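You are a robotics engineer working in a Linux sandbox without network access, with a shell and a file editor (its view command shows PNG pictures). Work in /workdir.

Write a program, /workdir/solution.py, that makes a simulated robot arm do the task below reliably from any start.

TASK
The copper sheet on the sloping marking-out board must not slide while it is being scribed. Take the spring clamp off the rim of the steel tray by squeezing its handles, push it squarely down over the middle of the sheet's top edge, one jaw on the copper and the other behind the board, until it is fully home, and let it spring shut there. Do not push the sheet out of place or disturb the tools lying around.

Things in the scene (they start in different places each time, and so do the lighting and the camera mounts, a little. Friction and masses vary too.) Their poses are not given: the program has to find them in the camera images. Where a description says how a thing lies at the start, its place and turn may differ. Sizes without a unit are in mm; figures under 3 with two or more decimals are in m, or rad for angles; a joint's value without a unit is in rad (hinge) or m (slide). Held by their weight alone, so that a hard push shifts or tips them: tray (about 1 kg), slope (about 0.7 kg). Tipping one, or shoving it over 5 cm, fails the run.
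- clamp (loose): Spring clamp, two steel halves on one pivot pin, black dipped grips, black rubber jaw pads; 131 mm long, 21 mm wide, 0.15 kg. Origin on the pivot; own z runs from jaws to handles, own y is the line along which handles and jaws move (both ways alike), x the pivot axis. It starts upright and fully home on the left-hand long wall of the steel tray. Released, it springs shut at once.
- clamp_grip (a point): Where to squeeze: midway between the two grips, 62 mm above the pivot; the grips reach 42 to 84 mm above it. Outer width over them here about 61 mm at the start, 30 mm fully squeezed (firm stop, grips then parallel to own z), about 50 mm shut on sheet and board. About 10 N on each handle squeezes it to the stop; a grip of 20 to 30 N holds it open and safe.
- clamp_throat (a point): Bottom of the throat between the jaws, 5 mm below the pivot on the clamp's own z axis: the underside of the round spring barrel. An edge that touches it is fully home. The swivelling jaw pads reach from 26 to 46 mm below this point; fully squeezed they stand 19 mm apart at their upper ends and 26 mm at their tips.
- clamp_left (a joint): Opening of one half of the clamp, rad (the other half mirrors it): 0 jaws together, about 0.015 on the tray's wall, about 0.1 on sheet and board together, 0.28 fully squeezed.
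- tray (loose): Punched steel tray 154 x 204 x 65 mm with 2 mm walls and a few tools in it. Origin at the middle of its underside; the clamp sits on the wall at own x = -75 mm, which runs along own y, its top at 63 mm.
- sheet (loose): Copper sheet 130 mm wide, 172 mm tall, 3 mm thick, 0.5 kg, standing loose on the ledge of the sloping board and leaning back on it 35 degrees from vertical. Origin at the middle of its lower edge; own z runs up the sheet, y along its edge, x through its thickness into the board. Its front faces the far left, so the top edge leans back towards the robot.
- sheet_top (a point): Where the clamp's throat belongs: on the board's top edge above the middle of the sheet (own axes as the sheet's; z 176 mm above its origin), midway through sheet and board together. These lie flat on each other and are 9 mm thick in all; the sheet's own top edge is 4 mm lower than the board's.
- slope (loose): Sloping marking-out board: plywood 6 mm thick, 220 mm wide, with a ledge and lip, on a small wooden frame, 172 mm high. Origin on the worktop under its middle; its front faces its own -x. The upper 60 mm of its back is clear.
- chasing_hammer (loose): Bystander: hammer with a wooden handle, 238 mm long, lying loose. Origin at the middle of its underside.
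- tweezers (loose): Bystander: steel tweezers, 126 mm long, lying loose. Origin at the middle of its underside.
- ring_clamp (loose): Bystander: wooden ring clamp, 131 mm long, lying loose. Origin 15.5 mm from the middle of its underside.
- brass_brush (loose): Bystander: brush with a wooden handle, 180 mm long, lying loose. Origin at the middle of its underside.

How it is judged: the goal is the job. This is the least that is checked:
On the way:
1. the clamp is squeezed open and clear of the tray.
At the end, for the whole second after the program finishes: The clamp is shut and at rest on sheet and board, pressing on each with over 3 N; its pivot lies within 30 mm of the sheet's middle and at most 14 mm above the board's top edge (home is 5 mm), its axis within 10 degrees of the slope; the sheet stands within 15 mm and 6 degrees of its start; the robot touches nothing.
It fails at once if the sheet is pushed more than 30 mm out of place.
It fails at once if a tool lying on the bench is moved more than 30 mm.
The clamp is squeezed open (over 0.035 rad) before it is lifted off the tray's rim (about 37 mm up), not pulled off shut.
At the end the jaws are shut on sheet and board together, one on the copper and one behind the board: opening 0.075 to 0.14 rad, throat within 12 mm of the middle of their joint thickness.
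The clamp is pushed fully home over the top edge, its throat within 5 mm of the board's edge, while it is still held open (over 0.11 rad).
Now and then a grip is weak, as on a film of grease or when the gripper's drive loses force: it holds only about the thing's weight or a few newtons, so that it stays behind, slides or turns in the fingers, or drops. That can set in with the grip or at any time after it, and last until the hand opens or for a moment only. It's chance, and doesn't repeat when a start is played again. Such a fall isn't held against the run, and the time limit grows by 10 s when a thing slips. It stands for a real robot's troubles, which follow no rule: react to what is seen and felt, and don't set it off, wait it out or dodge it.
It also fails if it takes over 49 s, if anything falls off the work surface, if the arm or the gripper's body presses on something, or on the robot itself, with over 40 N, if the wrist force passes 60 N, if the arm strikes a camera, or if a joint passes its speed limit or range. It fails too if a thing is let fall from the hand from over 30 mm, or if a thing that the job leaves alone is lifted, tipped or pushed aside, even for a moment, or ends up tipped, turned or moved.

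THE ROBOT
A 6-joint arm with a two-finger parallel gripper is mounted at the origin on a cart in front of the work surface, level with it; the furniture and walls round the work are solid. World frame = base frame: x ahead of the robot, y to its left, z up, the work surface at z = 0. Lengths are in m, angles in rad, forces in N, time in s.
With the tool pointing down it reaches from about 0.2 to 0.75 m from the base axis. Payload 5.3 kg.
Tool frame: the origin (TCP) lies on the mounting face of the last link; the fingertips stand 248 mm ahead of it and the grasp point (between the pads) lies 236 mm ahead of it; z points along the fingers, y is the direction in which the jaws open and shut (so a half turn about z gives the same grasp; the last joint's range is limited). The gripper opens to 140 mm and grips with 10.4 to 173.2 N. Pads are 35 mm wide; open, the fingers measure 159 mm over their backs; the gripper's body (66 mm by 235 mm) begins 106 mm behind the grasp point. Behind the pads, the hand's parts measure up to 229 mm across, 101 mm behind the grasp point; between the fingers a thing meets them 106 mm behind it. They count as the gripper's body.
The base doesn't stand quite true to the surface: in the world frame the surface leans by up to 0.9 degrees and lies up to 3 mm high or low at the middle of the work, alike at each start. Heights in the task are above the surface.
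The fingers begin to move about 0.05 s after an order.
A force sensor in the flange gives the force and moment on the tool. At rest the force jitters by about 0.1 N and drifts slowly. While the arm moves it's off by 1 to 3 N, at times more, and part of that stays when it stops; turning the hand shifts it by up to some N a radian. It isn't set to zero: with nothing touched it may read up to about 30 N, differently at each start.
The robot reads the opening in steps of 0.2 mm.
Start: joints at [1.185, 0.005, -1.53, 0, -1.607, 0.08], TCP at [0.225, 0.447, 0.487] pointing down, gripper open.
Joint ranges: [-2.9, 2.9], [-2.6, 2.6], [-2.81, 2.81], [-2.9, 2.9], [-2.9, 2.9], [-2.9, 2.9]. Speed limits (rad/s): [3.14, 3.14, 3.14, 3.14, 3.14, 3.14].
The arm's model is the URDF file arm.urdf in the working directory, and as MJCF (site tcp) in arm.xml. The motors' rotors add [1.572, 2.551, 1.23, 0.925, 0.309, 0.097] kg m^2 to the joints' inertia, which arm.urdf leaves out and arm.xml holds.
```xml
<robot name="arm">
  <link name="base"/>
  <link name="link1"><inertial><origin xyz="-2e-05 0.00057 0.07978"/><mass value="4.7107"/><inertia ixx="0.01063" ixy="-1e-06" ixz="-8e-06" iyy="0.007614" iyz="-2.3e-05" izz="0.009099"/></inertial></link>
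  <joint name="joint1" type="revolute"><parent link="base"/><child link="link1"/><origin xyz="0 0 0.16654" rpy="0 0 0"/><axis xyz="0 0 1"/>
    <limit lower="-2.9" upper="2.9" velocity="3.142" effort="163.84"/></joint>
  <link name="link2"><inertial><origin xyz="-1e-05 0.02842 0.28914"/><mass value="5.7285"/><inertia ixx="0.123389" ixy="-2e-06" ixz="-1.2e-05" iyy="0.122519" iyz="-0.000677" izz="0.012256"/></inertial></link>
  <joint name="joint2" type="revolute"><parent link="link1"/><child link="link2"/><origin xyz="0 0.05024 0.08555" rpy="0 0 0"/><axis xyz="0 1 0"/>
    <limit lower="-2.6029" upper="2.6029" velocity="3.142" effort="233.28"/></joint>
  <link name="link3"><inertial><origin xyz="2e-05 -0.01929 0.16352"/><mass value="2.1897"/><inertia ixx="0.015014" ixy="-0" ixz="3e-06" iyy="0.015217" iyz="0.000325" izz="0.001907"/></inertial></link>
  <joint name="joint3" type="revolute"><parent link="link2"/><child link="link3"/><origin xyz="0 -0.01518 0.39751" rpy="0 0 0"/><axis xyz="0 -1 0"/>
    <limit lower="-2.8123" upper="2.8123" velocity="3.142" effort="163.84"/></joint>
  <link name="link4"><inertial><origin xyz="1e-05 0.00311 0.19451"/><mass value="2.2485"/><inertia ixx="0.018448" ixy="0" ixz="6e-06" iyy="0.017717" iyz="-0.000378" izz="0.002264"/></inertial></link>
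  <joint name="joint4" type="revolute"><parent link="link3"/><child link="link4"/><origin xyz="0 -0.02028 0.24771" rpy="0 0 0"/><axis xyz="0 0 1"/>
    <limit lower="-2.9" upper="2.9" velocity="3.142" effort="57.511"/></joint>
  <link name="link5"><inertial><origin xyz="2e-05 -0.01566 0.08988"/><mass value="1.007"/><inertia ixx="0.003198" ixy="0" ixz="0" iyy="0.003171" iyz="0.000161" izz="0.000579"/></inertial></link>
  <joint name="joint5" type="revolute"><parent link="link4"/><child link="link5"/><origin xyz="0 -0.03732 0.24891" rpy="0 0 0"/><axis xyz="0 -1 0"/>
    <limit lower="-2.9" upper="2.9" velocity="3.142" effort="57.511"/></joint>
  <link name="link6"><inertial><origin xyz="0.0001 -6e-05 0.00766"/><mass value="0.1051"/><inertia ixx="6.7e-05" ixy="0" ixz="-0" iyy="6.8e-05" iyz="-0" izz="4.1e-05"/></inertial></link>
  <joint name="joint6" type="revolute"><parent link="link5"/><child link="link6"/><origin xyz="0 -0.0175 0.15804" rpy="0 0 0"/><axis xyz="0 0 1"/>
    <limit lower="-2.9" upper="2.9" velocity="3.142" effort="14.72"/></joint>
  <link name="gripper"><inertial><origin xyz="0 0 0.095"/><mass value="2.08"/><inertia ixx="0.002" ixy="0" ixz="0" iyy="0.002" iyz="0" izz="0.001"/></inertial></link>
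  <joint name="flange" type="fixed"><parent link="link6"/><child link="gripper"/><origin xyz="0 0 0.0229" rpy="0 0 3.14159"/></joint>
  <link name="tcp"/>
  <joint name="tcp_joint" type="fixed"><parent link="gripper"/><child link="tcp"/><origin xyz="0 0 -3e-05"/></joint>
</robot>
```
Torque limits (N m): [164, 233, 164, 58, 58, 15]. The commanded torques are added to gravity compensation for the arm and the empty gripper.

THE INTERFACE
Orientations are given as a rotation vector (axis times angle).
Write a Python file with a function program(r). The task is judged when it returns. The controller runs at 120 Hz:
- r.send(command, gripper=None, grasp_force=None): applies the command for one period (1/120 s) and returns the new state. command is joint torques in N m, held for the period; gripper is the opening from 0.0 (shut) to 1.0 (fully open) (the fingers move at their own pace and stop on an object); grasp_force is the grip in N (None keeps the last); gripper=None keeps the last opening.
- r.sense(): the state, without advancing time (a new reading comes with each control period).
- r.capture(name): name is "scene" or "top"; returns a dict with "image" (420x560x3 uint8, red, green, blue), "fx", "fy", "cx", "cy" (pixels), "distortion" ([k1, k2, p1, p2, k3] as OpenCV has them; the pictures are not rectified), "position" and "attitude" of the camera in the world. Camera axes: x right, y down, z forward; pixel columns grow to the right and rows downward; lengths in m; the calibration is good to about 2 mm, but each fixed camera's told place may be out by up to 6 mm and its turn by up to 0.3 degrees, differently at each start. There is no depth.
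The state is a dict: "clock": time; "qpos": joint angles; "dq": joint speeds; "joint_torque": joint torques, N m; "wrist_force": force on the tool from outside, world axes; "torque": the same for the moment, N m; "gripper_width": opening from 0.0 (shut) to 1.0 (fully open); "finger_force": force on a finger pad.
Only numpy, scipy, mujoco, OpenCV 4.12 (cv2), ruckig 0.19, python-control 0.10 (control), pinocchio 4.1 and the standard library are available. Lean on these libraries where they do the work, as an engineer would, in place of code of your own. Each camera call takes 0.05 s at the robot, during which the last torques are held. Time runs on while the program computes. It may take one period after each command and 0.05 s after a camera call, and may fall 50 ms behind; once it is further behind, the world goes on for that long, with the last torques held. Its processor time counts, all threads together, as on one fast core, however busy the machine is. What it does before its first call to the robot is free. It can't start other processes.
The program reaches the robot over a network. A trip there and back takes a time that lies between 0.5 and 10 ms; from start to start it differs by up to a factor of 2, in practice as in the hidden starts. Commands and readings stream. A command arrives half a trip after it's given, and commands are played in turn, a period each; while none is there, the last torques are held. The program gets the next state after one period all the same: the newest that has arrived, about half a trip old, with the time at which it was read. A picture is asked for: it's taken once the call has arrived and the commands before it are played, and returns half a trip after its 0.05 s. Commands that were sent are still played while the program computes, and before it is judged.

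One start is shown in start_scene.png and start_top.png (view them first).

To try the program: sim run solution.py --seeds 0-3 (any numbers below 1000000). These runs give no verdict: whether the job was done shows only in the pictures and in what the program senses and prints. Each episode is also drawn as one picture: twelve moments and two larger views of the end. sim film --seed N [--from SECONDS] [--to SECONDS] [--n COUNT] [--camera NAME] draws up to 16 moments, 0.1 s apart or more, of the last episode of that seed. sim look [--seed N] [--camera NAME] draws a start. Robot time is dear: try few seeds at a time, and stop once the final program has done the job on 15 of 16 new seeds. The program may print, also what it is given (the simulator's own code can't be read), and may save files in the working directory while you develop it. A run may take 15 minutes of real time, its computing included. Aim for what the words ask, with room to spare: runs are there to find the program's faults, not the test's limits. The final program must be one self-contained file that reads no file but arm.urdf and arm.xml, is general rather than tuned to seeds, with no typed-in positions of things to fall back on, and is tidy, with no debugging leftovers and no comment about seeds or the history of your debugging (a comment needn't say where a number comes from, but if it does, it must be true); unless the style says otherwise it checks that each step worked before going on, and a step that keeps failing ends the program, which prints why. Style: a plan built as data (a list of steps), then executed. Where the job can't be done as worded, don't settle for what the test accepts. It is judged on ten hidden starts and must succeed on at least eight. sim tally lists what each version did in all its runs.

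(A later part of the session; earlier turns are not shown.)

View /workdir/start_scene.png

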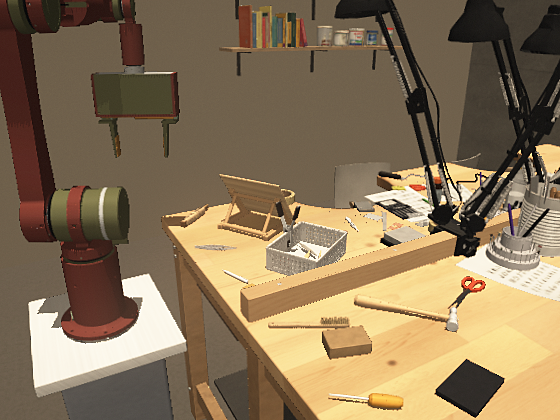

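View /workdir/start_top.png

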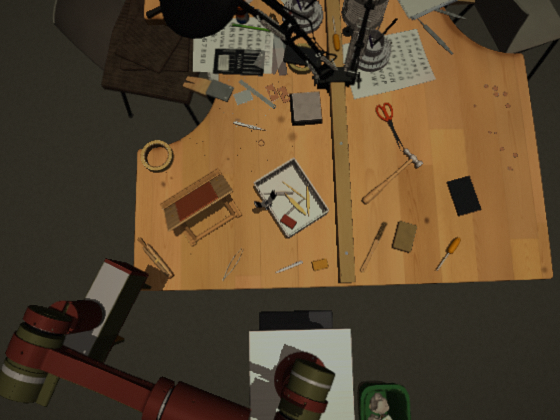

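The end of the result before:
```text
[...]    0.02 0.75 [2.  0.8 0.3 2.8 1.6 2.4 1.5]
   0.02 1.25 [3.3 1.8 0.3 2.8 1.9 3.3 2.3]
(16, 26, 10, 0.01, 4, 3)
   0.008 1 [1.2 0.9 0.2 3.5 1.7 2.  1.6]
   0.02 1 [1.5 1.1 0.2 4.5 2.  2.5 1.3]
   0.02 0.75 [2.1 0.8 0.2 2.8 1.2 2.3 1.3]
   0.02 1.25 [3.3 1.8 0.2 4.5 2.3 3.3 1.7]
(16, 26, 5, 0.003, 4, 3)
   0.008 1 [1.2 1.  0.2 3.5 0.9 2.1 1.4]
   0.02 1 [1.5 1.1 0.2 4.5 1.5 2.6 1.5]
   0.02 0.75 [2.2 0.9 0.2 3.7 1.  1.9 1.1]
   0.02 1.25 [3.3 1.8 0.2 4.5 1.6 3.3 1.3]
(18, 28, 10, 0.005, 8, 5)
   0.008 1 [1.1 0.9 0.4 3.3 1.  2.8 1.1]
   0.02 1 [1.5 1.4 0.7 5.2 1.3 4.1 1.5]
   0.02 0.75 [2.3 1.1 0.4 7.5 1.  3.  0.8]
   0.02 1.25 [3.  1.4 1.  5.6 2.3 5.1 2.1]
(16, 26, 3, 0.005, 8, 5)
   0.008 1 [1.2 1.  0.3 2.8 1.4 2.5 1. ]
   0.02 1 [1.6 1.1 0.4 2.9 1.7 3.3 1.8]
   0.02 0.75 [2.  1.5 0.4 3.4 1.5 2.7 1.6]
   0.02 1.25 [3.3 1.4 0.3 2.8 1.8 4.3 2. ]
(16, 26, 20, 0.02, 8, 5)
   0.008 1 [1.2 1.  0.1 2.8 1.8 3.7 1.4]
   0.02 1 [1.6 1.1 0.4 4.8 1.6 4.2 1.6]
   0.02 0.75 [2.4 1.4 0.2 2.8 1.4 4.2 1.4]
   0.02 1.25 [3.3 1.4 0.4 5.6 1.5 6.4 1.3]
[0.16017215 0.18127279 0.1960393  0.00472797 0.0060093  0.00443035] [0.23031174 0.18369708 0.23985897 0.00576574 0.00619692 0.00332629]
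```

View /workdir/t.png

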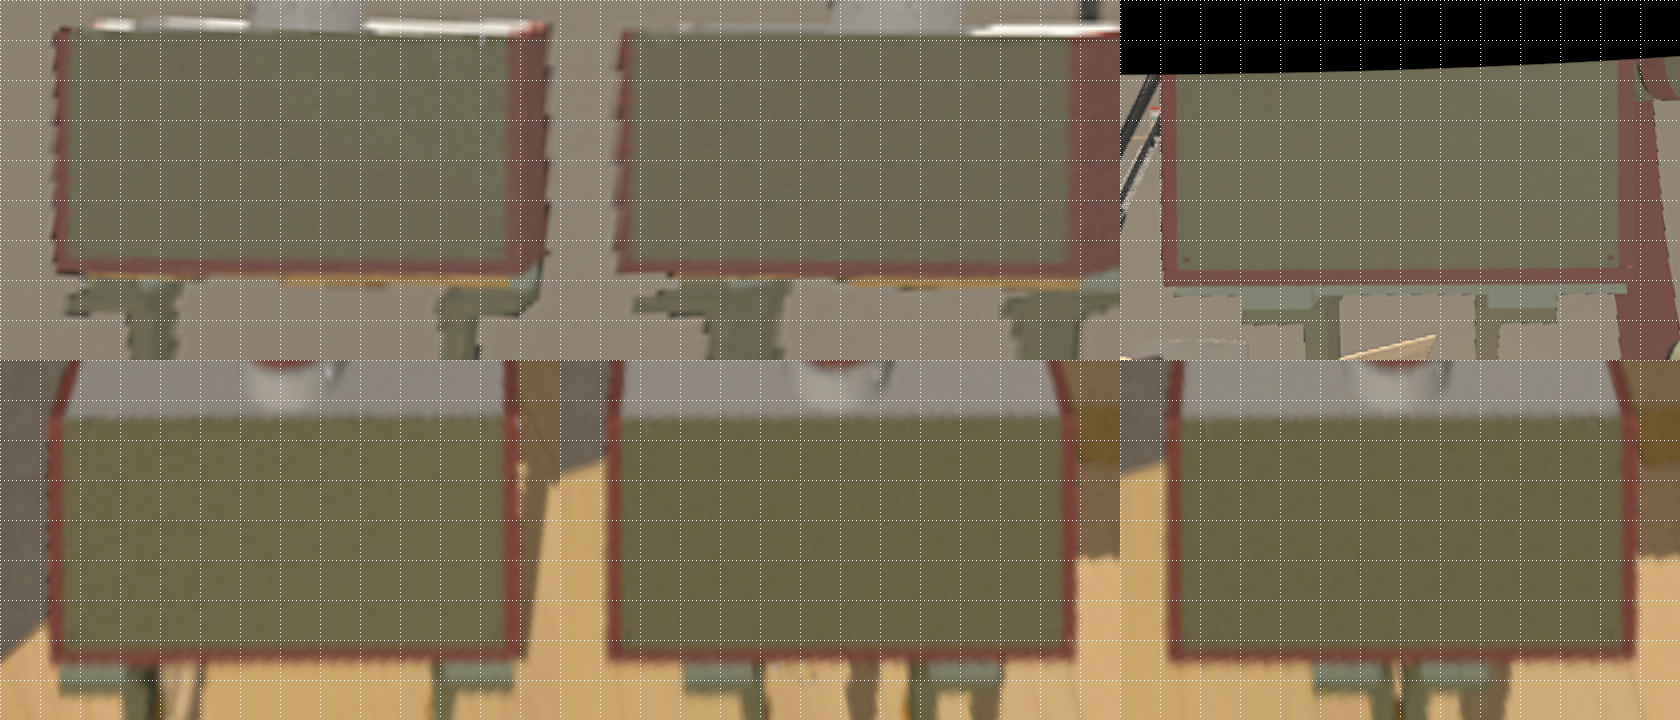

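```bash
cd /workdir; python - <<'E'
import pickle,cv2,numpy as np,glob
S,L=pickle.load(open('e1.pkl','rb'))
def proj(c,p): return cv2.projectPoints((np.atleast_2d(p)-c['position'])@cv2.Rodrigues(c['attitude'])[0],np.zeros(3),np.zeros(3),np.array([[c['fx'],0,c['cx']],[0,c['fy'],c['cy']],[0,0,1]]),c['distortion'])[0][:,0]
r=[]
for i,n,x in((6,'scene',33),(6,'scene',17.5),(0,'scene',17.5)):
    s=S[i];c=s[n]; sx=np.sign((c['position']-s['p'])@s['R'][:,0])
    Y,Z=np.meshgrid(np.arange(-140,140,.5),np.arange(-160,40,.5))
    P=s['p']+(np.stack([np.full(Y.shape,x*sx),Y,Z],-1).reshape(-1,3)/1e3)@s['R'].T
    u=proj(c,P).reshape(*Y.shape,2).astype('f4'); im=cv2.remap(c['image'][:,:,::-1],u,None,cv2.INTER_LINEAR)
    im=(255*(im/255)**.6).astype('u1'); im[::40,::4]=255; im[::4,::40]=255; r.append(im)
cv2.imwrite('t.png',np.hstack(r))
fs=sorted(glob.glob('caps/*'))
r=[];r2=[]
for k,(a,b,c,e) in {0:((212,180),(274,172),(275,187),(313,207)),3:((185,185),(257,181),(263,195),(288,209)),5:((170,207),(274,175),(224,189),(308,219))}.items():
    d=pickle.load(open(fs[k],'rb'))
    f=lambda n,u,h:cv2.resize(d[n]['image'][u[1]-h:u[1]+h,u[0]-h:u[0]+h,::-1],(480,480),interpolation=cv2.INTER_NEAREST)
    r.append(np.hstack([(255*(f('top',a,40)/255)**.7).astype('u1'),(255*(f('top',b,20)/255)**.7).astype('u1'),f('scene',c,48),f('scene',e,30)]))
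cv2.imwrite('t2.png',np.vstack(r))
E
```

View /workdir/t.png

View /workdir/t2.png

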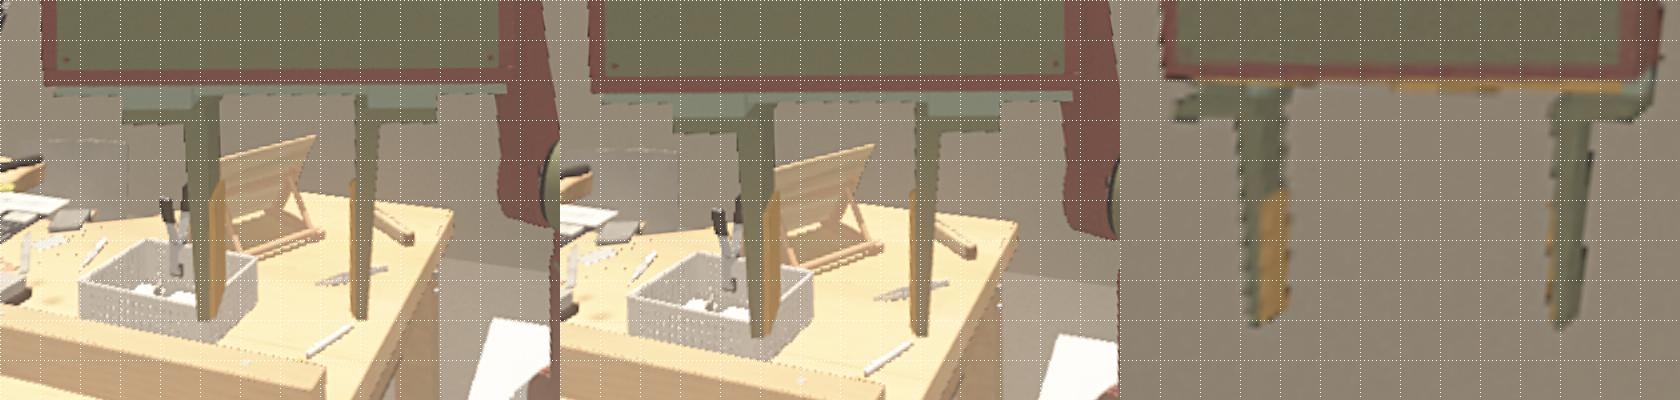

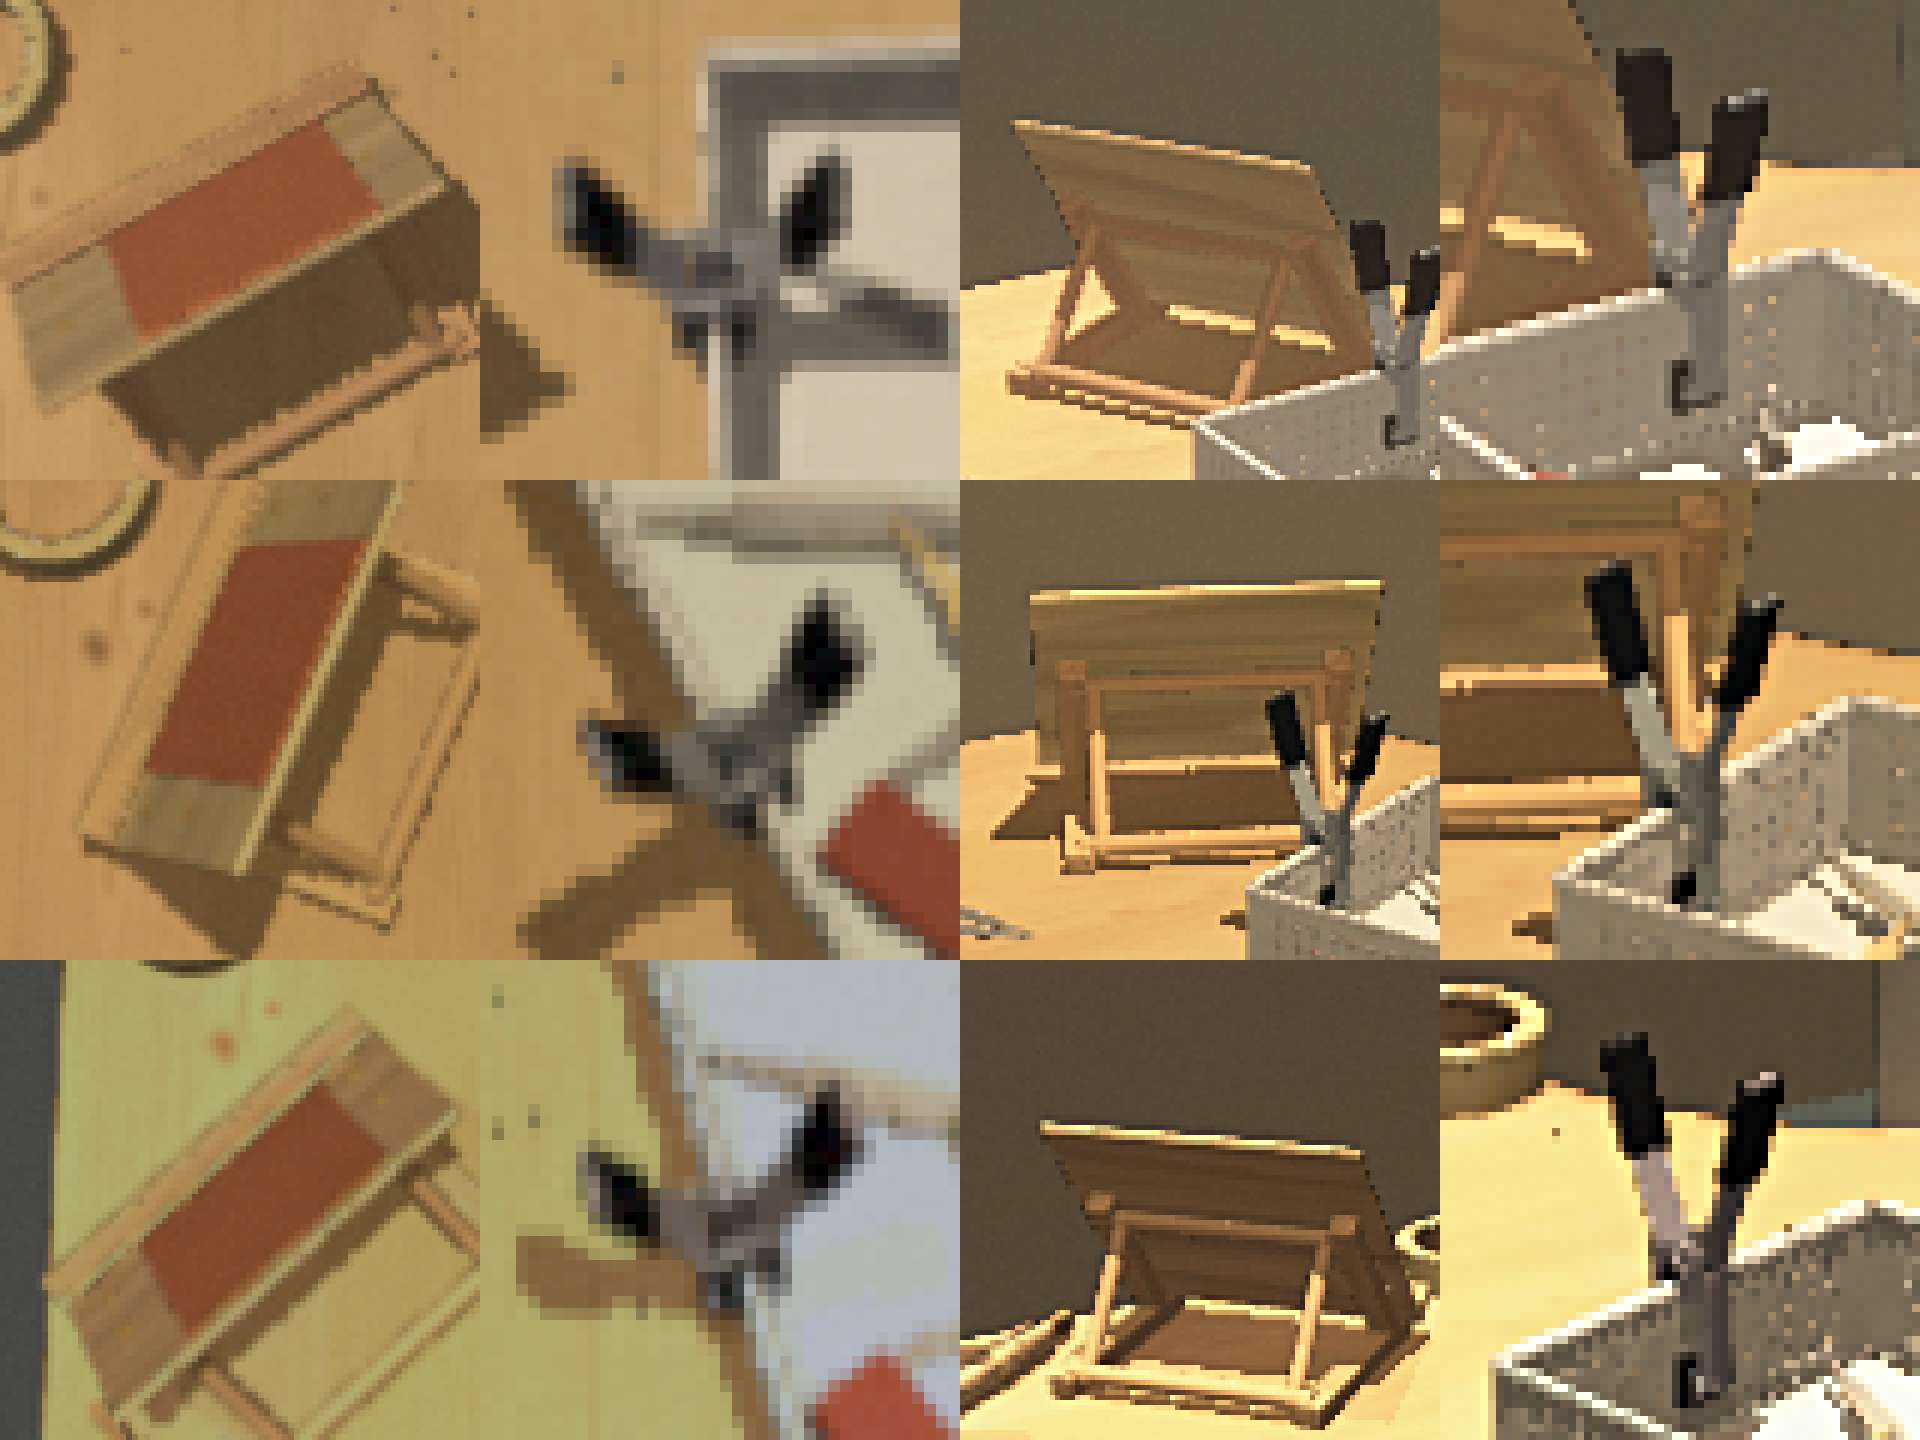

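```bash
cd /workdir; cat > p0_head.py <<'E'
"""Take the spring clamp off the tray's rim and clamp the copper sheet to the sloping board.

The cameras are first calibrated against the robot's own hand. Board, tray and clamp are then
found by fitting their shapes to the pictures. PLAN, near the end, lists the steps of the job.
Units: m, rad, N, s.
"""
from collections import namedtuple
from itertools import product

import cv2
import mujoco
import numpy as np
from scipy.optimize import least_squares
from scipy.spatial.transform import Rotation

cv2.setNumThreads(1)

DT = 1 / 120
X, Y, Z = np.eye(3)

# Hand. Its frame has the tool's axes and lies at the grasp point.
GRASP_POINT = 0.236
STROKE = 0.140
FACE_X, FACE_Y, FACE_Z = 0.033, 0.1105, (-0.2355, -0.1215)    # olive side faces of the body

# Board. Its frame has the sheet's axes and lies at sheet_top.
LEAN = np.radians(35)
BOARD_HEIGHT = 0.170
BOARD_HALF_WIDTH, SHEET_HALF_WIDTH = 0.110, 0.065

# Tray. Its frame lies at the middle of its underside.
TRAY_SIZE = np.array([0.154, 0.204, 0.065])
WALL_X, WALL_TOP = -0.075, 0.063

# Clamp. Its frame lies on the pivot.
THROAT = 0.005
OPEN, ON_BOARD, ON_WALL = 0.28, 0.10, 0.015


class StepFailed(Exception):
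    """A step did not have the effect it should have."""


# ---------------------------------------------------------------- geometry

def turn(axis, angle):
    return cv2.Rodrigues(np.asarray(axis, float) * angle)[0]


def unit(v):
    return v / np.linalg.norm(v, axis=-1, keepdims=True)


def box_corners(low, high):
    return np.array(list(product(*zip(low, high))), float)


class Pose:
    """A rigid frame: `pose @ pose` composes, `pose(points)` maps own points to the parent's."""

    def __init__(self, p=(0, 0, 0), R=None):
        self.p = np.array(p, float)
        self.R = np.eye(3) if R is None else R

    def __call__(self, points):
        return np.asarray(points, float) @ self.R.T + self.p

    def __matmul__(self, other):
        return Pose(self(other.p), self.R @ other.R)

    def inverse(self):
        return Pose(-self.p @ self.R, self.R.T)

    def moved(self, shift):
        return Pose(self.p + shift, self.R)

    def rotation_to(self, other):
        return Rotation.from_matrix(other.R @ self.R.T).as_rotvec()

E
cat > p1_vision.py <<'E'

# ---------------------------------------------------------------- vision

class View:
    """One picture and its camera. `fix` corrects the camera's told place and turn."""

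    def __init__(self, shot, fix=np.zeros(6)):
        self.shot = shot
        self.rgb = shot["image"].astype(np.float32)
        self.told = Pose(shot["position"], turn(shot["attitude"], 1))
        self.focal = np.array([shot["fx"], shot["fy"]])
        self.centre = np.array([shot["cx"], shot["cy"]])
        self.correct(fix)

    def correct(self, fix):
        self.pose = Pose(self.told.p + fix[:3], turn(fix[3:], 1) @ self.told.R)

    def project(self, points):
        local = (points - self.pose.p) @ self.pose.R
        x, y = local[..., 0] / local[..., 2], local[..., 1] / local[..., 2]
        k1, k2, p1, p2, k3 = self.shot["distortion"]
        r2 = x * x + y * y
        radial = 1 + r2 * (k1 + r2 * (k2 + r2 * k3))
        return np.stack([x * radial + 2 * p1 * x * y + p2 * (r2 + 2 * x * x),
                         y * radial + 2 * p2 * x * y + p1 * (r2 + 2 * y * y)], -1) * self.focal + self.centre

    def at_height(self, pixels, height):
        """The points at the given height that show at these pixels."""
        flat = ((np.reshape(pixels, (-1, 1, 2)) - self.centre) / self.focal).astype(float)
        flat = cv2.undistortPoints(flat, np.eye(3), np.asarray(self.shot["distortion"], float))[:, 0]
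        rays = np.c_[flat, np.ones(len(flat))] @ self.pose.R.T
        return self.pose.p + rays * ((height - self.pose.p[2]) / rays[:, 2:])

    def channel(self, weights):
        return self.rgb @ np.array(weights, np.float32)

    def ratio(self, a, b):
        return (self.rgb[..., a] + 1) / (self.rgb[..., b] + 1)


def sample(image, pixels):
    grid = pixels.reshape(-1, pixels.shape[-2], 2).astype(np.float32)
    values = cv2.remap(image, grid, None, cv2.INTER_LINEAR, borderMode=cv2.BORDER_REPLICATE)
    return values.reshape(pixels.shape[:-1])


def blobs(mask, smallest, largest):
    """Pixel coordinates of each connected patch of the mask within the given areas."""
    count, labels, stats, _ = cv2.connectedComponentsWithStats(mask.astype(np.uint8), connectivity=4)
    return [np.argwhere(labels == i)[:, ::-1] for i in range(1, count)
            if smallest <= stats[i, cv2.CC_STAT_AREA] <= largest]


def overlap(pixels, outline):
    """Intersection over union of two point sets' convex hulls."""
    a, b = (cv2.convexHull(np.float32(points)) for points in (pixels, outline))
    common = cv2.intersectConvexConvex(a, b)[0]
    return common / (cv2.contourArea(a) + cv2.contourArea(b) - common)


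# A straight edge from `start` to `end`; `image` is brighter on the side that `inward` points to.
Edge = namedtuple("Edge", "view image start end inward")
PIECES = 6


def edge_points(edge, per_piece=1):
    share = (np.arange(PIECES * per_piece)[:, None] + 0.5) / (PIECES * per_piece)
    return edge.view.project(edge.start + share * (edge.end - edge.start))


def edge_contrast(edge, offsets):
    """The edge's normal in the picture and each piece's step in brightness at each offset along it."""
    points = edge_points(edge, 8)
    normal = unit(points[-1] - points[0])[::-1] * [1, -1]
    middle = (edge.start + edge.end) / 2
    normal *= np.sign(normal @ (edge.view.project(middle + 0.001 * edge.inward) - edge.view.project(middle)))
    grid = points[:, None] + offsets[:, None] * normal
    step = sample(edge.image, grid + 0.7 * normal) - sample(edge.image, grid - 0.7 * normal)
    return normal, step.reshape(PIECES, 8, -1).mean(1)


def common_shift(edges, reach):
    """The shift in the picture that lays all these edges best on steps in brightness."""
    offsets = np.arange(-1.5 * reach, 1.5 * reach, 0.5)
    shifts = np.array(list(product(np.arange(-reach, reach + 0.1, 0.5), repeat=2)))
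    score = np.zeros(len(shifts))
    for edge in edges:
        normal, step = edge_contrast(edge, offsets)
        profile = np.sqrt(np.maximum(step, 0)).mean(0)
        score += np.interp(shifts @ normal, offsets, profile / (profile.max() + 1e-6))
    return shifts[score.argmax()]


def fit_edges(model, guess, spread, reach):
    """Fit `model(parameters)`, a list of edges, to the pictures, with a Gaussian prior.

    Returns the parameters and the share of edge pieces that were found where the fit puts them.
    """
    guess, spread = np.array(guess, float), np.array(spread, float)
    x = np.zeros(len(guess))
    offsets = np.arange(-2, 2.01, 0.25)
    for first in (True, False):
        edges = model(guess + x * spread)
        shift = {view: common_shift([e for e in edges if e.view is view], reach) if first else np.zeros(2)
                 for view in {e.view for e in edges}}
        normals, targets, found = [], [], []
        for edge in edges:
            normal = edge_contrast(edge, offsets[:1])[0]
            around = offsets + shift[edge.view] @ normal
            step = edge_contrast(edge, around)[1]
            weight = np.maximum(step - 0.5 * step.max(1, keepdims=True), 0) + 1e-9
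            normals.append(normal)
            targets.append(edge_points(edge) @ normal + weight @ around / weight.sum(1))
            found.append(step.max(1) > 4)
        targets, found = np.concatenate(targets), np.concatenate(found)

        def misses(x):
            placed = [edge_points(e) @ n for e, n in zip(model(guess + x * spread), normals)]
            return np.concatenate(placed) - targets

        def residuals(x):
            softened = np.sqrt(np.log1p((misses(x) / 0.35) ** 2) + 1e-12)
            return np.r_[softened * np.sign(misses(x)) * found, x]

        if first:
            x = least_squares(lambda x: np.r_[misses(x) * found / 0.5, x], x, max_nfev=3).x
        x = least_squares(residuals, x, xtol=1e-2, max_nfev=10).x
    return guess + x * spread, np.mean(found & (np.abs(misses(x)) < 0.7))


def calibrate(sightings):
    """A camera's correction, from (view, hand pose) pairs that show an olive face of the hand."""
    images = [(view.channel([-1, 1, 0]), view.channel([0, 0, -1])) for view, _ in sightings]

    def model(fix):
        edges = []
        for (view, hand), (unred, dark) in zip(sightings, images):
            view.correct(fix)
            side = FACE_X * np.sign((view.told.p - hand.p) @ hand.R[:, 0])
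            a, b, c, d = hand([[side, y, z] for y in (-FACE_Y, FACE_Y) for z in FACE_Z])
            _, y, z = hand.R.T
            edges += [Edge(view, unred, a, b, y), Edge(view, unred, c, d, -y), Edge(view, unred, b, d, -z)]
            if (view.told.p - a) @ -z > 0.2:
                edges.append(Edge(view, dark, a, c, z))
        return edges

    return fit_edges(model, np.zeros(6), [0.0035] * 3 + [0.003] * 3, reach=7)


def board_pose(x, y, z, yaw):
    return Pose([x, y, z], turn(Z, yaw) @ turn(Y, LEAN))


def spot_sheet(top):
    """Rough (x, y, z, yaw) of the board, from the copper-coloured patch that is shaped most like the sheet."""
    corners = box_corners([-0.0045, -SHEET_HALF_WIDTH, -0.168], [-0.0015, SHEET_HALF_WIDTH, -0.004])
    green, best = top.ratio(1, 0), (0.6, None)
    for limit in (0.48, 0.54, 0.60):
        for pixels in blobs((green < limit) & (top.rgb[..., 0] > 35), 300, 2500):
            middle = top.at_height(pixels.mean(0), BOARD_HEIGHT - 0.086 * np.cos(LEAN))[0]
            flat = top.at_height(pixels[::5], middle[2])[:, :2]
            along = np.linalg.eigh(np.cov(flat.T))[1][:, 1]
            square = np.arctan2(along[1], along[0]) + np.pi / 2
            for yaw in square + np.add.outer([0, np.pi], np.arange(-0.24, 0.25, 0.03)).ravel():
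                R = board_pose(0, 0, 0, yaw).R
                pose = Pose(middle - R @ corners.mean(0), R)
                if (top.pose.p - pose.p) @ R[:, 0] < 0:
                    score = overlap(pixels, top.project(pose(corners)))
                    if score > best[0]:
                        best = score, np.r_[pose.p, yaw]
    if best[1] is None:
        raise StepFailed("no copper sheet in the top picture")
    return best[1]


def fit_board(top, scene):
    """The board's frame, from the copper's outline seen from above and the board's top edge from the side."""
    copper, bright = top.channel([0.6, -1, 0]), scene.channel([0.5, 0.5, -0.5])

    def model(parameters):
        pose = board_pose(*parameters)
        _, y, z = pose.R.T
        w = SHEET_HALF_WIDTH
        edges = [Edge(top, copper, *pose([[-0.0015, -w + 0.004, -0.004], [-0.0015, 0, -0.004]]), -z),
                 Edge(top, copper, *pose([[-0.0015, 0, -0.004], [-0.0015, w - 0.004, -0.004]]), -z),
                 Edge(scene, bright, *pose([[-0.0015, -0.085, 0], [-0.0015, 0.085, 0]]), -z)]
        for side in (-1, 1):
            edges.append(Edge(top, copper, *pose([[-0.003, side * w, -0.015], [-0.003, side * w, -0.15]]), -side * y))
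        return edges

    parameters, quality = fit_edges(model, spot_sheet(top), [0.01, 0.01, 0.005, 0.1], reach=4)
    if quality < 0.6:
        raise StepFailed("the sheet's outline does not match the pictures")
    return board_pose(*parameters)


def fit_tray(top, ground):
    """The tray's frame, from the outline of the grey patch that is shaped most like it."""
    corners = box_corners(-TRAY_SIZE * [0.5, 0.5, 0], TRAY_SIZE * [0.5, 0.5, 1])
    grey = (top.ratio(2, 0) > 0.68) & (top.rgb.max(2) > 60)
    grey = cv2.morphologyEx(grey.astype(np.uint8), cv2.MORPH_CLOSE, np.ones((5, 5)))
    best = 0.7, None
    for pixels in blobs(grey, 1500, 6000):
        rim = top.at_height(pixels, ground + TRAY_SIZE[2])[:, :2]
        middle = (np.percentile(rim, 2, axis=0) + np.percentile(rim, 98, axis=0)) / 2
        for yaw in np.arange(0, np.pi, 0.03):
            score = overlap(pixels, top.project(Pose([*middle, ground], turn(Z, yaw))(corners)))
            if score > best[0]:
                best = score, np.r_[middle, yaw]
    if best[1] is None:
        raise StepFailed("no tray in the top picture")
    steel = top.channel([-0.6, 0, 1])

    def tray_pose(x, y, yaw):
        return Pose([x, y, ground], turn(Z, yaw))

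    def model(parameters):
        pose, edges = tray_pose(*parameters), []
        for axis, side in product((0, 1), (-1, 1)):
            out, along = side * np.eye(3)[axis], 0.45 * TRAY_SIZE * np.eye(3)[1 - axis]
            middle = out * TRAY_SIZE / 2
            if (top.pose.p - pose(middle)) @ pose.R @ out < 0:
                middle = middle + TRAY_SIZE * Z
            edges.append(Edge(top, steel, *pose([middle - along, middle + along]), -pose.R @ out))
        return edges

    parameters, quality = fit_edges(model, best[1], [0.01, 0.01, 0.1], reach=4)
    if quality < 0.45:
        raise StepFailed("the tray's outline does not match the picture")
    pose = tray_pose(*parameters)
    return pose if pose.R[1, 0] < 0 else pose @ Pose(R=turn(Z, np.pi))

E
cat > tv.py <<'E'
exec(open('p0_head.py').read()+open('p1_vision.py').read())
import pickle,glob,time
np.set_printoptions(precision=4,suppress=True,linewidth=160)
S,L=pickle.load(open('e1.pkl','rb'))
for n,ks in (('scene',[0]),('scene',[1]),('scene',[2]),('scene',[0,1,2]),('top',[2]),('top',[4]),('top',[2,4])):
    t=time.time(); sg=[(View(S[k][n]),Pose(S[k]['p'],S[k]['R'])) for k in ks]; f,q=calibrate(sg)
    P=np.array([.47,.3,.17]); v=View(S[0][n]); print(n,ks,f,round(q,2),View(S[0][n],f).project(P)-v.project(P),time.time()-t)
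fe=fit_edges; E=[]
def fit_edges(m,g,*a,**k):
    r=fe(m,g,*a,**k); E.extend(m(r[0])); print('   ',r[0],r[0]-g,round(r[1],2)); return r
ims=[]
for f in sorted(glob.glob('caps/*')):
    d=pickle.load(open(f,'rb')); top,sc=View(d['top']),View(d['scene']); E.clear(); t=time.time()
    b=fit_board(top,sc); tr=fit_tray(top,b.p[2]-BOARD_HEIGHT); print(time.time()-t)
    im=cv2.resize(d['top']['image'][120:260,130:350,::-1],None,fx=3,fy=3,interpolation=cv2.INTER_CUBIC)
    for e in E:
        if e.view is top:
            for u in edge_points(e): cv2.circle(im,tuple(np.round((u-[130,120]+.5)*3-.5).astype(int)),1,(0,255,0),-1)
    ims.append(im)
ims.append(ims[0]*0)
cv2.imwrite('t.png',np.vstack([np.hstack(ims[i:i+3]) for i in (0,3,6)]))
E
python tv.py
```

View /workdir/t.png

```text
scene [0] [-0.0016 -0.0039 -0.003  -0.0037  0.      0.0021] 1.0 [ 0.4817 -2.9739] 0.1023561954498291
scene [1] [-0.0015 -0.0037 -0.0025 -0.0035 -0.      0.0029] 1.0 [ 0.9023 -2.7235] 0.07780909538269043
scene [2] [-0.0007 -0.0019 -0.0039 -0.0046 -0.003   0.0025] 0.96 [ 0.2592 -2.8861] 0.09662032127380371
scene [0, 1, 2] [-0.0011 -0.0027 -0.0043 -0.0037 -0.0034  0.003 ] 1.0 [ 0.4807 -2.6571] 0.2058734893798828
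top [2] [-0.0007 -0.0002  0.0031 -0.0004  0.0027  0.0006] 1.0 [-0.0171 -1.3674] 0.08859610557556152
top [4] [-0.0006  0.      0.003  -0.0005  0.0024  0.0011] 1.0 [ 0.0623 -1.2491] 0.08896327018737793
top [2, 4] [ 0.0005  0.0002  0.0035 -0.0008  0.0036  0.0019] 1.0 [ 0.0584 -1.429 ] 0.11483192443847656
    [0.5672 0.26   0.1744 3.6691] [-0.0001  0.0004  0.0061 -0.0148] 1.0
    [0.5923 0.0242 1.6152] [ 0.0026 -0.0002 -0.0048] 1.0
0.5420207977294922
    [0.4985 0.3126 0.1662 4.0716] [ 0.002   0.0022 -0.0021 -0.002 ] 1.0
    [0.5961 0.0571 1.8421] [ 0.0047  0.0004 -0.0179] 1.0
0.5032186508178711
    [0.5309 0.3135 0.1693 3.7272] [ 0.0006  0.0016  0.001  -0.0271] 1.0
    [0.5675 0.0829 1.702 ] [ 0.0038 -0.0002 -0.008 ] 0.92
0.4815859794616699
    [0.5723 0.2901 0.1683 4.3239] [0.0008 0.0011 0.     0.0022] 1.0
    [0.6177 0.0676 2.0513] [ 0.0028 -0.0007  0.0113] 1.0
0.4766983985900879
    [0.5414 0.3241 0.1693 3.7212] [0.0019 0.0002 0.001  0.0027] 1.0
    [0.5559 0.1016 1.7233] [ 0.0022 -0.0008  0.0133] 0.75
0.534372091293335
    [0.4813 0.3536 0.1672 3.8859] [ 0.0023  0.0006 -0.0011  0.004 ] 1.0
    [0.6356 0.0043 1.8252] [ 0.0056 -0.0014 -0.0048] 0.96
0.6729943752288818
    [0.5005 0.3501 0.1735 3.9259] [ 0.0004 -0.0008  0.0052 -0.003 ] 1.0
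    [0.5135 0.0784 1.433 ] [ 0.0034 -0.0022  0.023 ] 0.88
0.5846447944641113
    [0.4524 0.3313 0.1685 3.8238] [ 0.0008  0.0014  0.0003 -0.0212] 1.0
    [0.6147 0.1367 1.7368] [ 0.0018  0.0006 -0.0032] 1.0
0.5062487125396729
```

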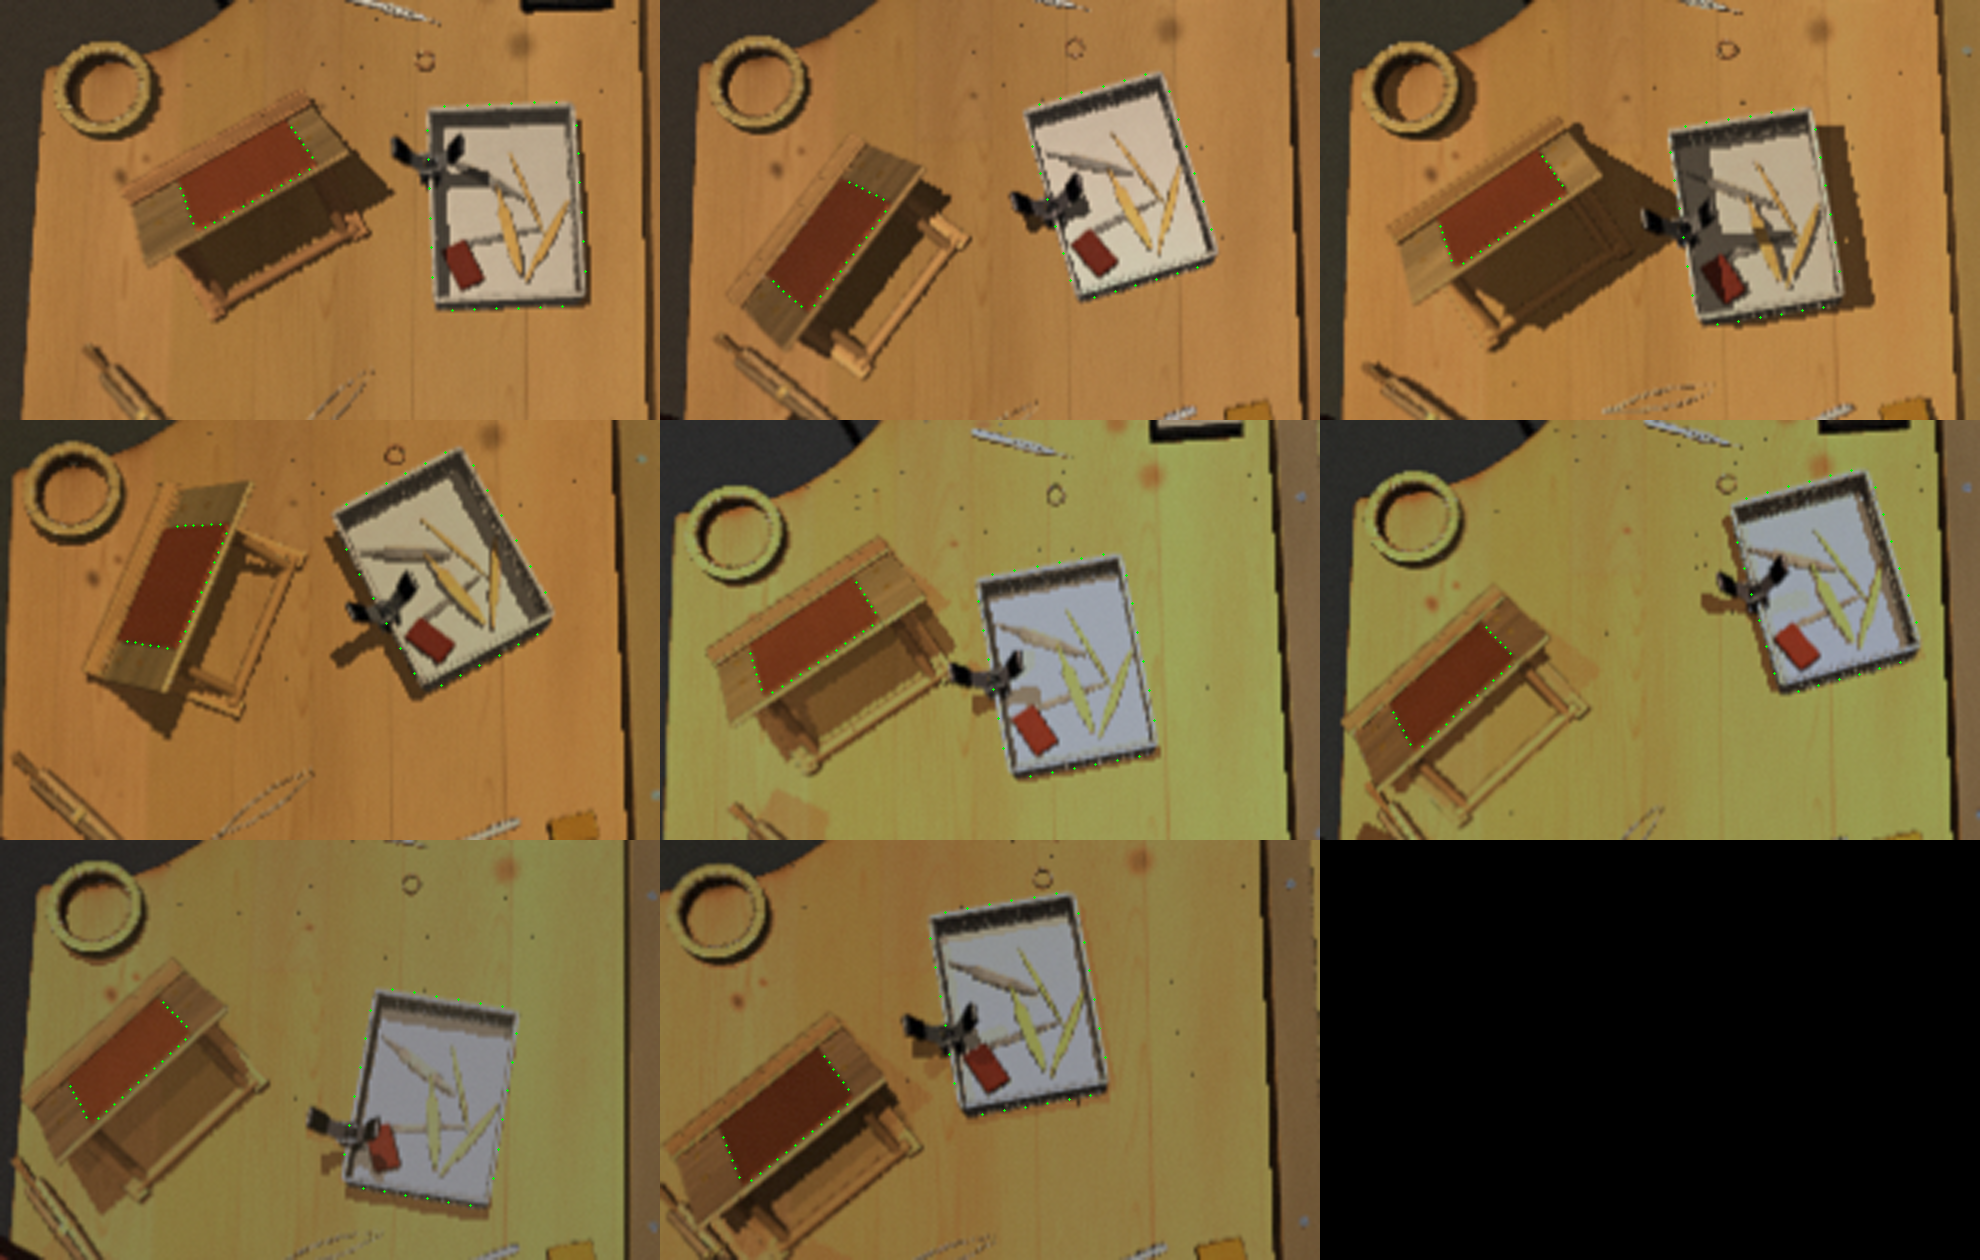

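```bash
cd /workdir; sed -i 's/^import numpy as np/import numpy as np\nfrom ruckig import ControlInterface, InputParameter, OutputParameter, Result, Ruckig/' p0_head.py
cat > p3_arm.py <<'E'

# ---------------------------------------------------------------- arm

class Arm:
    """Computed-torque control of the hand's pose, with joint friction fed forward and adapted."""

    COULOMB = np.array([8.0, 15.6, 11.1, 3.9, 4.4, 0.75])
    VISCOUS = np.array([4.3, 5.8, 3.2, 1.9, 1.5, 0.5])
    STIFFNESS, DAMPING = 290.0, 26.0
    LAG = 2 * DT

    def __init__(self, robot):
        self.model = mujoco.MjModel.from_xml_path("arm.xml")
        self.model.opt.gravity[:] = 0
        self.data = mujoco.MjData(self.model)
        self.robot = robot
        self.state = robot.sense()
        self.q, self.dq = np.array(self.state["qpos"]), np.zeros(6)
        self.friction, self.integral = self.COULOMB.copy(), np.zeros(6)
        self.force = np.array(self.state["wrist_force"])
        self.opening, self.grip = STROKE, 30.0

    def forward(self, q):
        self.data.qpos[:] = q
        mujoco.mj_kinematics(self.model, self.data)
        R = self.data.site_xmat[0].reshape(3, 3).copy()
        return Pose(self.data.site_xpos[0] + GRASP_POINT * R[:, 2], R)

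    def inverse(self, goal, q, rounds=3):
        q, J = q.copy(), np.zeros((6, 6))
        for _ in range(rounds):
            pose = self.forward(q)
            mujoco.mj_comPos(self.model, self.data)
            mujoco.mj_jac(self.model, self.data, J[:3], J[3:], pose.p, self.model.site_bodyid[0])
            error = np.r_[goal.p - pose.p, pose.rotation_to(goal)]
            q += J.T @ np.linalg.solve(J @ J.T + 1e-5 * np.eye(6), error)
        return q

    @property
    def hand(self):
        return self.forward(self.state["qpos"])

    @property
    def aim(self):
        return self.forward(self.q)

    @property
    def width(self):
        return self.state["gripper_width"] * STROKE

    def send(self, torque):
        self.state = self.robot.send(torque, gripper=self.opening / STROKE, grasp_force=self.grip)
        self.force = self.force + 0.3 * (self.state["wrist_force"] - self.force)

    def tick(self, q):
        """One control period, in which the joints are to get to q."""
        dq = (q - self.q) / DT
        ddq = np.clip((dq - self.dq) / DT, -15, 15)
        self.q, self.dq = q, dq
        self.data.qpos[:], self.data.qvel[:] = self.state["qpos"], dq
        mujoco.mj_forward(self.model, self.data)
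        M = np.zeros((6, 6))
        mujoco.mj_fullM(self.model, self.data, M)
        error = q - self.LAG * dq - self.state["qpos"]
        feedback = M @ (self.STIFFNESS * error + self.DAMPING * (dq - self.LAG * ddq - self.state["dq"]))
        way = np.clip((dq + 5 * error) / 0.004, -1, 1)
        self.friction = np.clip(self.friction + 3 * DT * (np.abs(dq) > 0.03) * way * feedback,
                                0.5 * self.COULOMB, 1.6 * self.COULOMB)
        self.integral = np.clip(self.integral + DT * (5 * self.STIFFNESS * np.diag(M) * error - 2 * self.integral),
                                -0.3 * self.COULOMB, 0.3 * self.COULOMB)
        self.send(M @ ddq + feedback + self.data.qfrc_bias + self.integral
                  + self.friction * way + self.VISCOUS * dq)

    def follow(self, pose):
        self.tick(self.inverse(pose, self.q))

    def wait(self, seconds, until=None):
        for _ in range(round(seconds / DT)):
            self.tick(self.q)
            if until and until():
                return True
        return False

    def stop_here(self):
        self.q, self.dq = np.array(self.state["qpos"]), np.zeros(6)
        self.integral[:] = 0

    def move(self, goal, speed=0.3, until=None):
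        """Move the hand along a straight line. Brakes and returns True if `until()` comes true."""
        start = self.aim
        shift, rotation = goal.p - start.p, start.rotation_to(goal)
        length = max(np.linalg.norm(shift), 0.27 * np.linalg.norm(rotation), 1e-5)
        generator, now, then = Ruckig(1, DT), InputParameter(1), OutputParameter(1)
        now.target_position = [length]
        now.max_velocity, now.max_acceleration, now.max_jerk = [speed], [0.8], [5.0]
        stopped, result = False, Result.Working
        while result == Result.Working:
            result = generator.update(now, then)
            then.pass_to_input(now)
            share = then.new_position[0] / length
            self.follow(Pose(start.p + share * shift, turn(rotation, share) @ start.R))
            if not stopped and until and until():
                stopped = True
                if then.new_velocity[0] < 0.03:
                    self.stop_here()
                    break
                now.control_interface, now.max_acceleration, now.max_jerk = ControlInterface.Velocity, [2.0], [30.0]
        return stopped

    def rest(self):
        """Come to a stop and leave the arm to its joint friction, so that the program may look and think."""
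        self.wait(0.1)
        self.wait(0.4, until=lambda: np.abs(self.state["dq"]).max() < 0.004)
        for _ in range(3):
            self.send(np.zeros(6))

E
cat > rec.py <<'E'

_program=program
def program(r):
    import pickle,os,time
    class Rec:
        def __init__(s): s.L=[]; s.S=[]; s.arm=None
        def sense(s): return r.sense()
        def send(s,t,gripper=None,grasp_force=None):
            o=r.send(t,gripper=gripper,grasp_force=grasp_force); a=ARMS[0]
            s.L.append(np.r_[o['clock'],a.q,o['qpos'],o['dq'],t,o['wrist_force'],o['torque'],o['gripper_width'],o['finger_force'],a.dq,a.friction,gripper]); return o
        def capture(s,n):
            c=r.capture(n); o=r.sense(); s.S.append(dict(name=n,shot=c,q=o['qpos'],w=o['gripper_width'],t=o['clock'])); return c
    ARMS=[]; init=Arm.__init__
    def ini(s,*a): ARMS.append(s); init(s,*a)
    Arm.__init__=ini
    np.set_printoptions(precision=4,suppress=True,linewidth=200)
    R=Rec()
    try: _program(R)
    finally:
        os.makedirs('logs',exist_ok=True)
        fn='logs/%03d_%d.pkl'%(len(os.listdir('logs')),abs(R.S[0]['shot']['position'][0])*1e6)
        pickle.dump((R.S,np.array(R.L)),open(fn,'wb')); print(fn)
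E
cat > e2.py <<'E'
def program(r):
    a=Arm(r); a.rest()
    top,sc=View(r.capture('top')),View(r.capture('scene')); h0=a.hand
    b=spot_sheet(top)
    az=np.arctan2(*(b[:2]-sc.pose.p[:2])[::-1])
    R=turn(Z,az)@turn(Y,-.8)@turn(X,np.pi)
    a.move(Pose([b[0],b[1]-.03,.27],R)); a.rest(); h1=a.hand; print(a.q)
    t1,s1=View(r.capture('top')),View(r.capture('scene'))
    ft,q=calibrate([(t1,h1)]); print(ft,q)
    fs,q=calibrate([(View(sc.shot),h0),(s1,h1)]); print(fs,q)
    top.correct(ft); sc.correct(fs)
    B=fit_board(top,sc); T=fit_tray(top,B.p[2]-BOARD_HEIGHT); print(B.p,T.p,a.state['clock'])
    ss=np.arange(-.09,.09,.0005)
    pts=np.array([[WALL_X+s*(.0115*.965+z*.262),x,.068+z*.965-.003] for s in(-1,1) for x in(-.007,0,.007) for z in (.046,.055,.065,.08)])
    P=T(pts+ss[:,None,None]*Y)
    e=sum(np.minimum(sample(v.rgb.max(2),v.project(P)),80).mean(1) for v in (top,sc)); s=ss[e.argmin()]; print(s,e.min())
    Rg=T.R@np.array([[0,1,0],[1,0,0],[0,0,-1.]])
    G=Pose(T([WALL_X,s,.068+.055]),Rg)
    a.opening=.1
    a.move(G.moved(.08*Z)); a.move(G,.12); a.wait(.3); r.capture('scene')
    for w in np.linspace(.085,.02,150): a.opening=w; a.wait(DT)
    a.wait(.4); print('w',a.width,a.state['clock']); a.rest(); r.capture('scene')
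    a.move(G.moved(.06*Z),.08); a.move(G.moved(.17*Z)); a.rest(); r.capture('scene'); r.capture('top'); U=a.aim
    c=sc.pose([-.1,-.075,.42]); print(c); d=c-sc.pose.p; az=np.arctan2(d[1],d[0])
    a.move(Pose([.45,-.25,.45],turn(Z,az-np.pi/2)@turn(X,np.pi)@np.eye(3)),.4)
    a.move(Pose(c+.03*Z,turn(Z,az-np.pi/2)@turn(X,np.pi))); a.rest(); r.capture('scene'); print(a.q)
    a.move(Pose(c+.03*Z,turn(Z,az-np.pi)@turn(X,np.pi))); a.rest(); r.capture('scene'); print(a.q)
    a.move(Pose([.45,-.25,.45],turn(Z,az-np.pi/2)@turn(X,np.pi)),.4); a.move(U,.4)
    H=B@Pose([0,0,.06],np.array([[0,1,0],[1,0,0],[0,0,-1.]]))
    z=B.R[:,2]
    a.move(H.moved(.075*z)); a.rest(); r.capture('scene'); r.capture('top'); a.wait(.2); print(a.q, a.state['clock'])
    f0=a.force
    g=lambda:(a.force-f0)@z>4
    print(a.move(H.moved(.012*z),.04,g), a.move(H.moved(-.012*z),.008,g), (a.hand.p-H.p)@B.R, a.state['clock'])
    a.wait(.3); r.capture('scene'); r.capture('top')
    for w in np.linspace(.028,.08,150): a.opening=w; a.wait(DT)
    a.wait(.2); a.move(H.moved(.08*z),.15); a.move(a.aim.moved([-.15,0.1,.03])); a.rest(); r.capture('scene'); r.capture('top')
E
cat p0_head.py p1_vision.py p3_arm.py e2.py rec.py > run.py; time sim run run.py --seeds 0-0
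```

```text
seed 0: ran (30.16 s, 0.51 s of it while the program computed)
  peaks (forces smoothed over 0.04 s; joint_speed as a share of its limit): {'wrist_N': 22.3, 'joint_speed': 0.5}
  printed:
    [-0.0317 -0.14   -1.8056  0.7755 -1.1991 -1.3317]
    [-0.0029  0.0022  0.0035 -0.001   0.0017  0.0018] 1.0
    [-0.0027 -0.0001 -0.004  -0.0036 -0.0012  0.0012] 1.0
    [0.5643 0.2632 0.1661] [ 0.5899  0.026  -0.0039] 2.3917
    0.04050000000000012 64.68026
    w 0.029139558089807557 7.6083
    [ 0.0817 -0.517   0.4896]
    [-1.3374  0.3439 -0.5522 -0.     -2.2454 -1.0811]
    [-1.3374  0.3439 -0.5522 -0.     -2.2454  0.4897]
    [ 0.4721 -0.4986 -2.0311  0.0382 -0.9994  1.5042] 21.7833
    False True [0.0004 0.     0.0031] 24.725
    logs/000_289500.pkl
seed 0 drawn, picture: /workdir/pics/film_11_0.png
1 run

real	2m56.288s
user	0m0.088s
sys	0m0.058s
```

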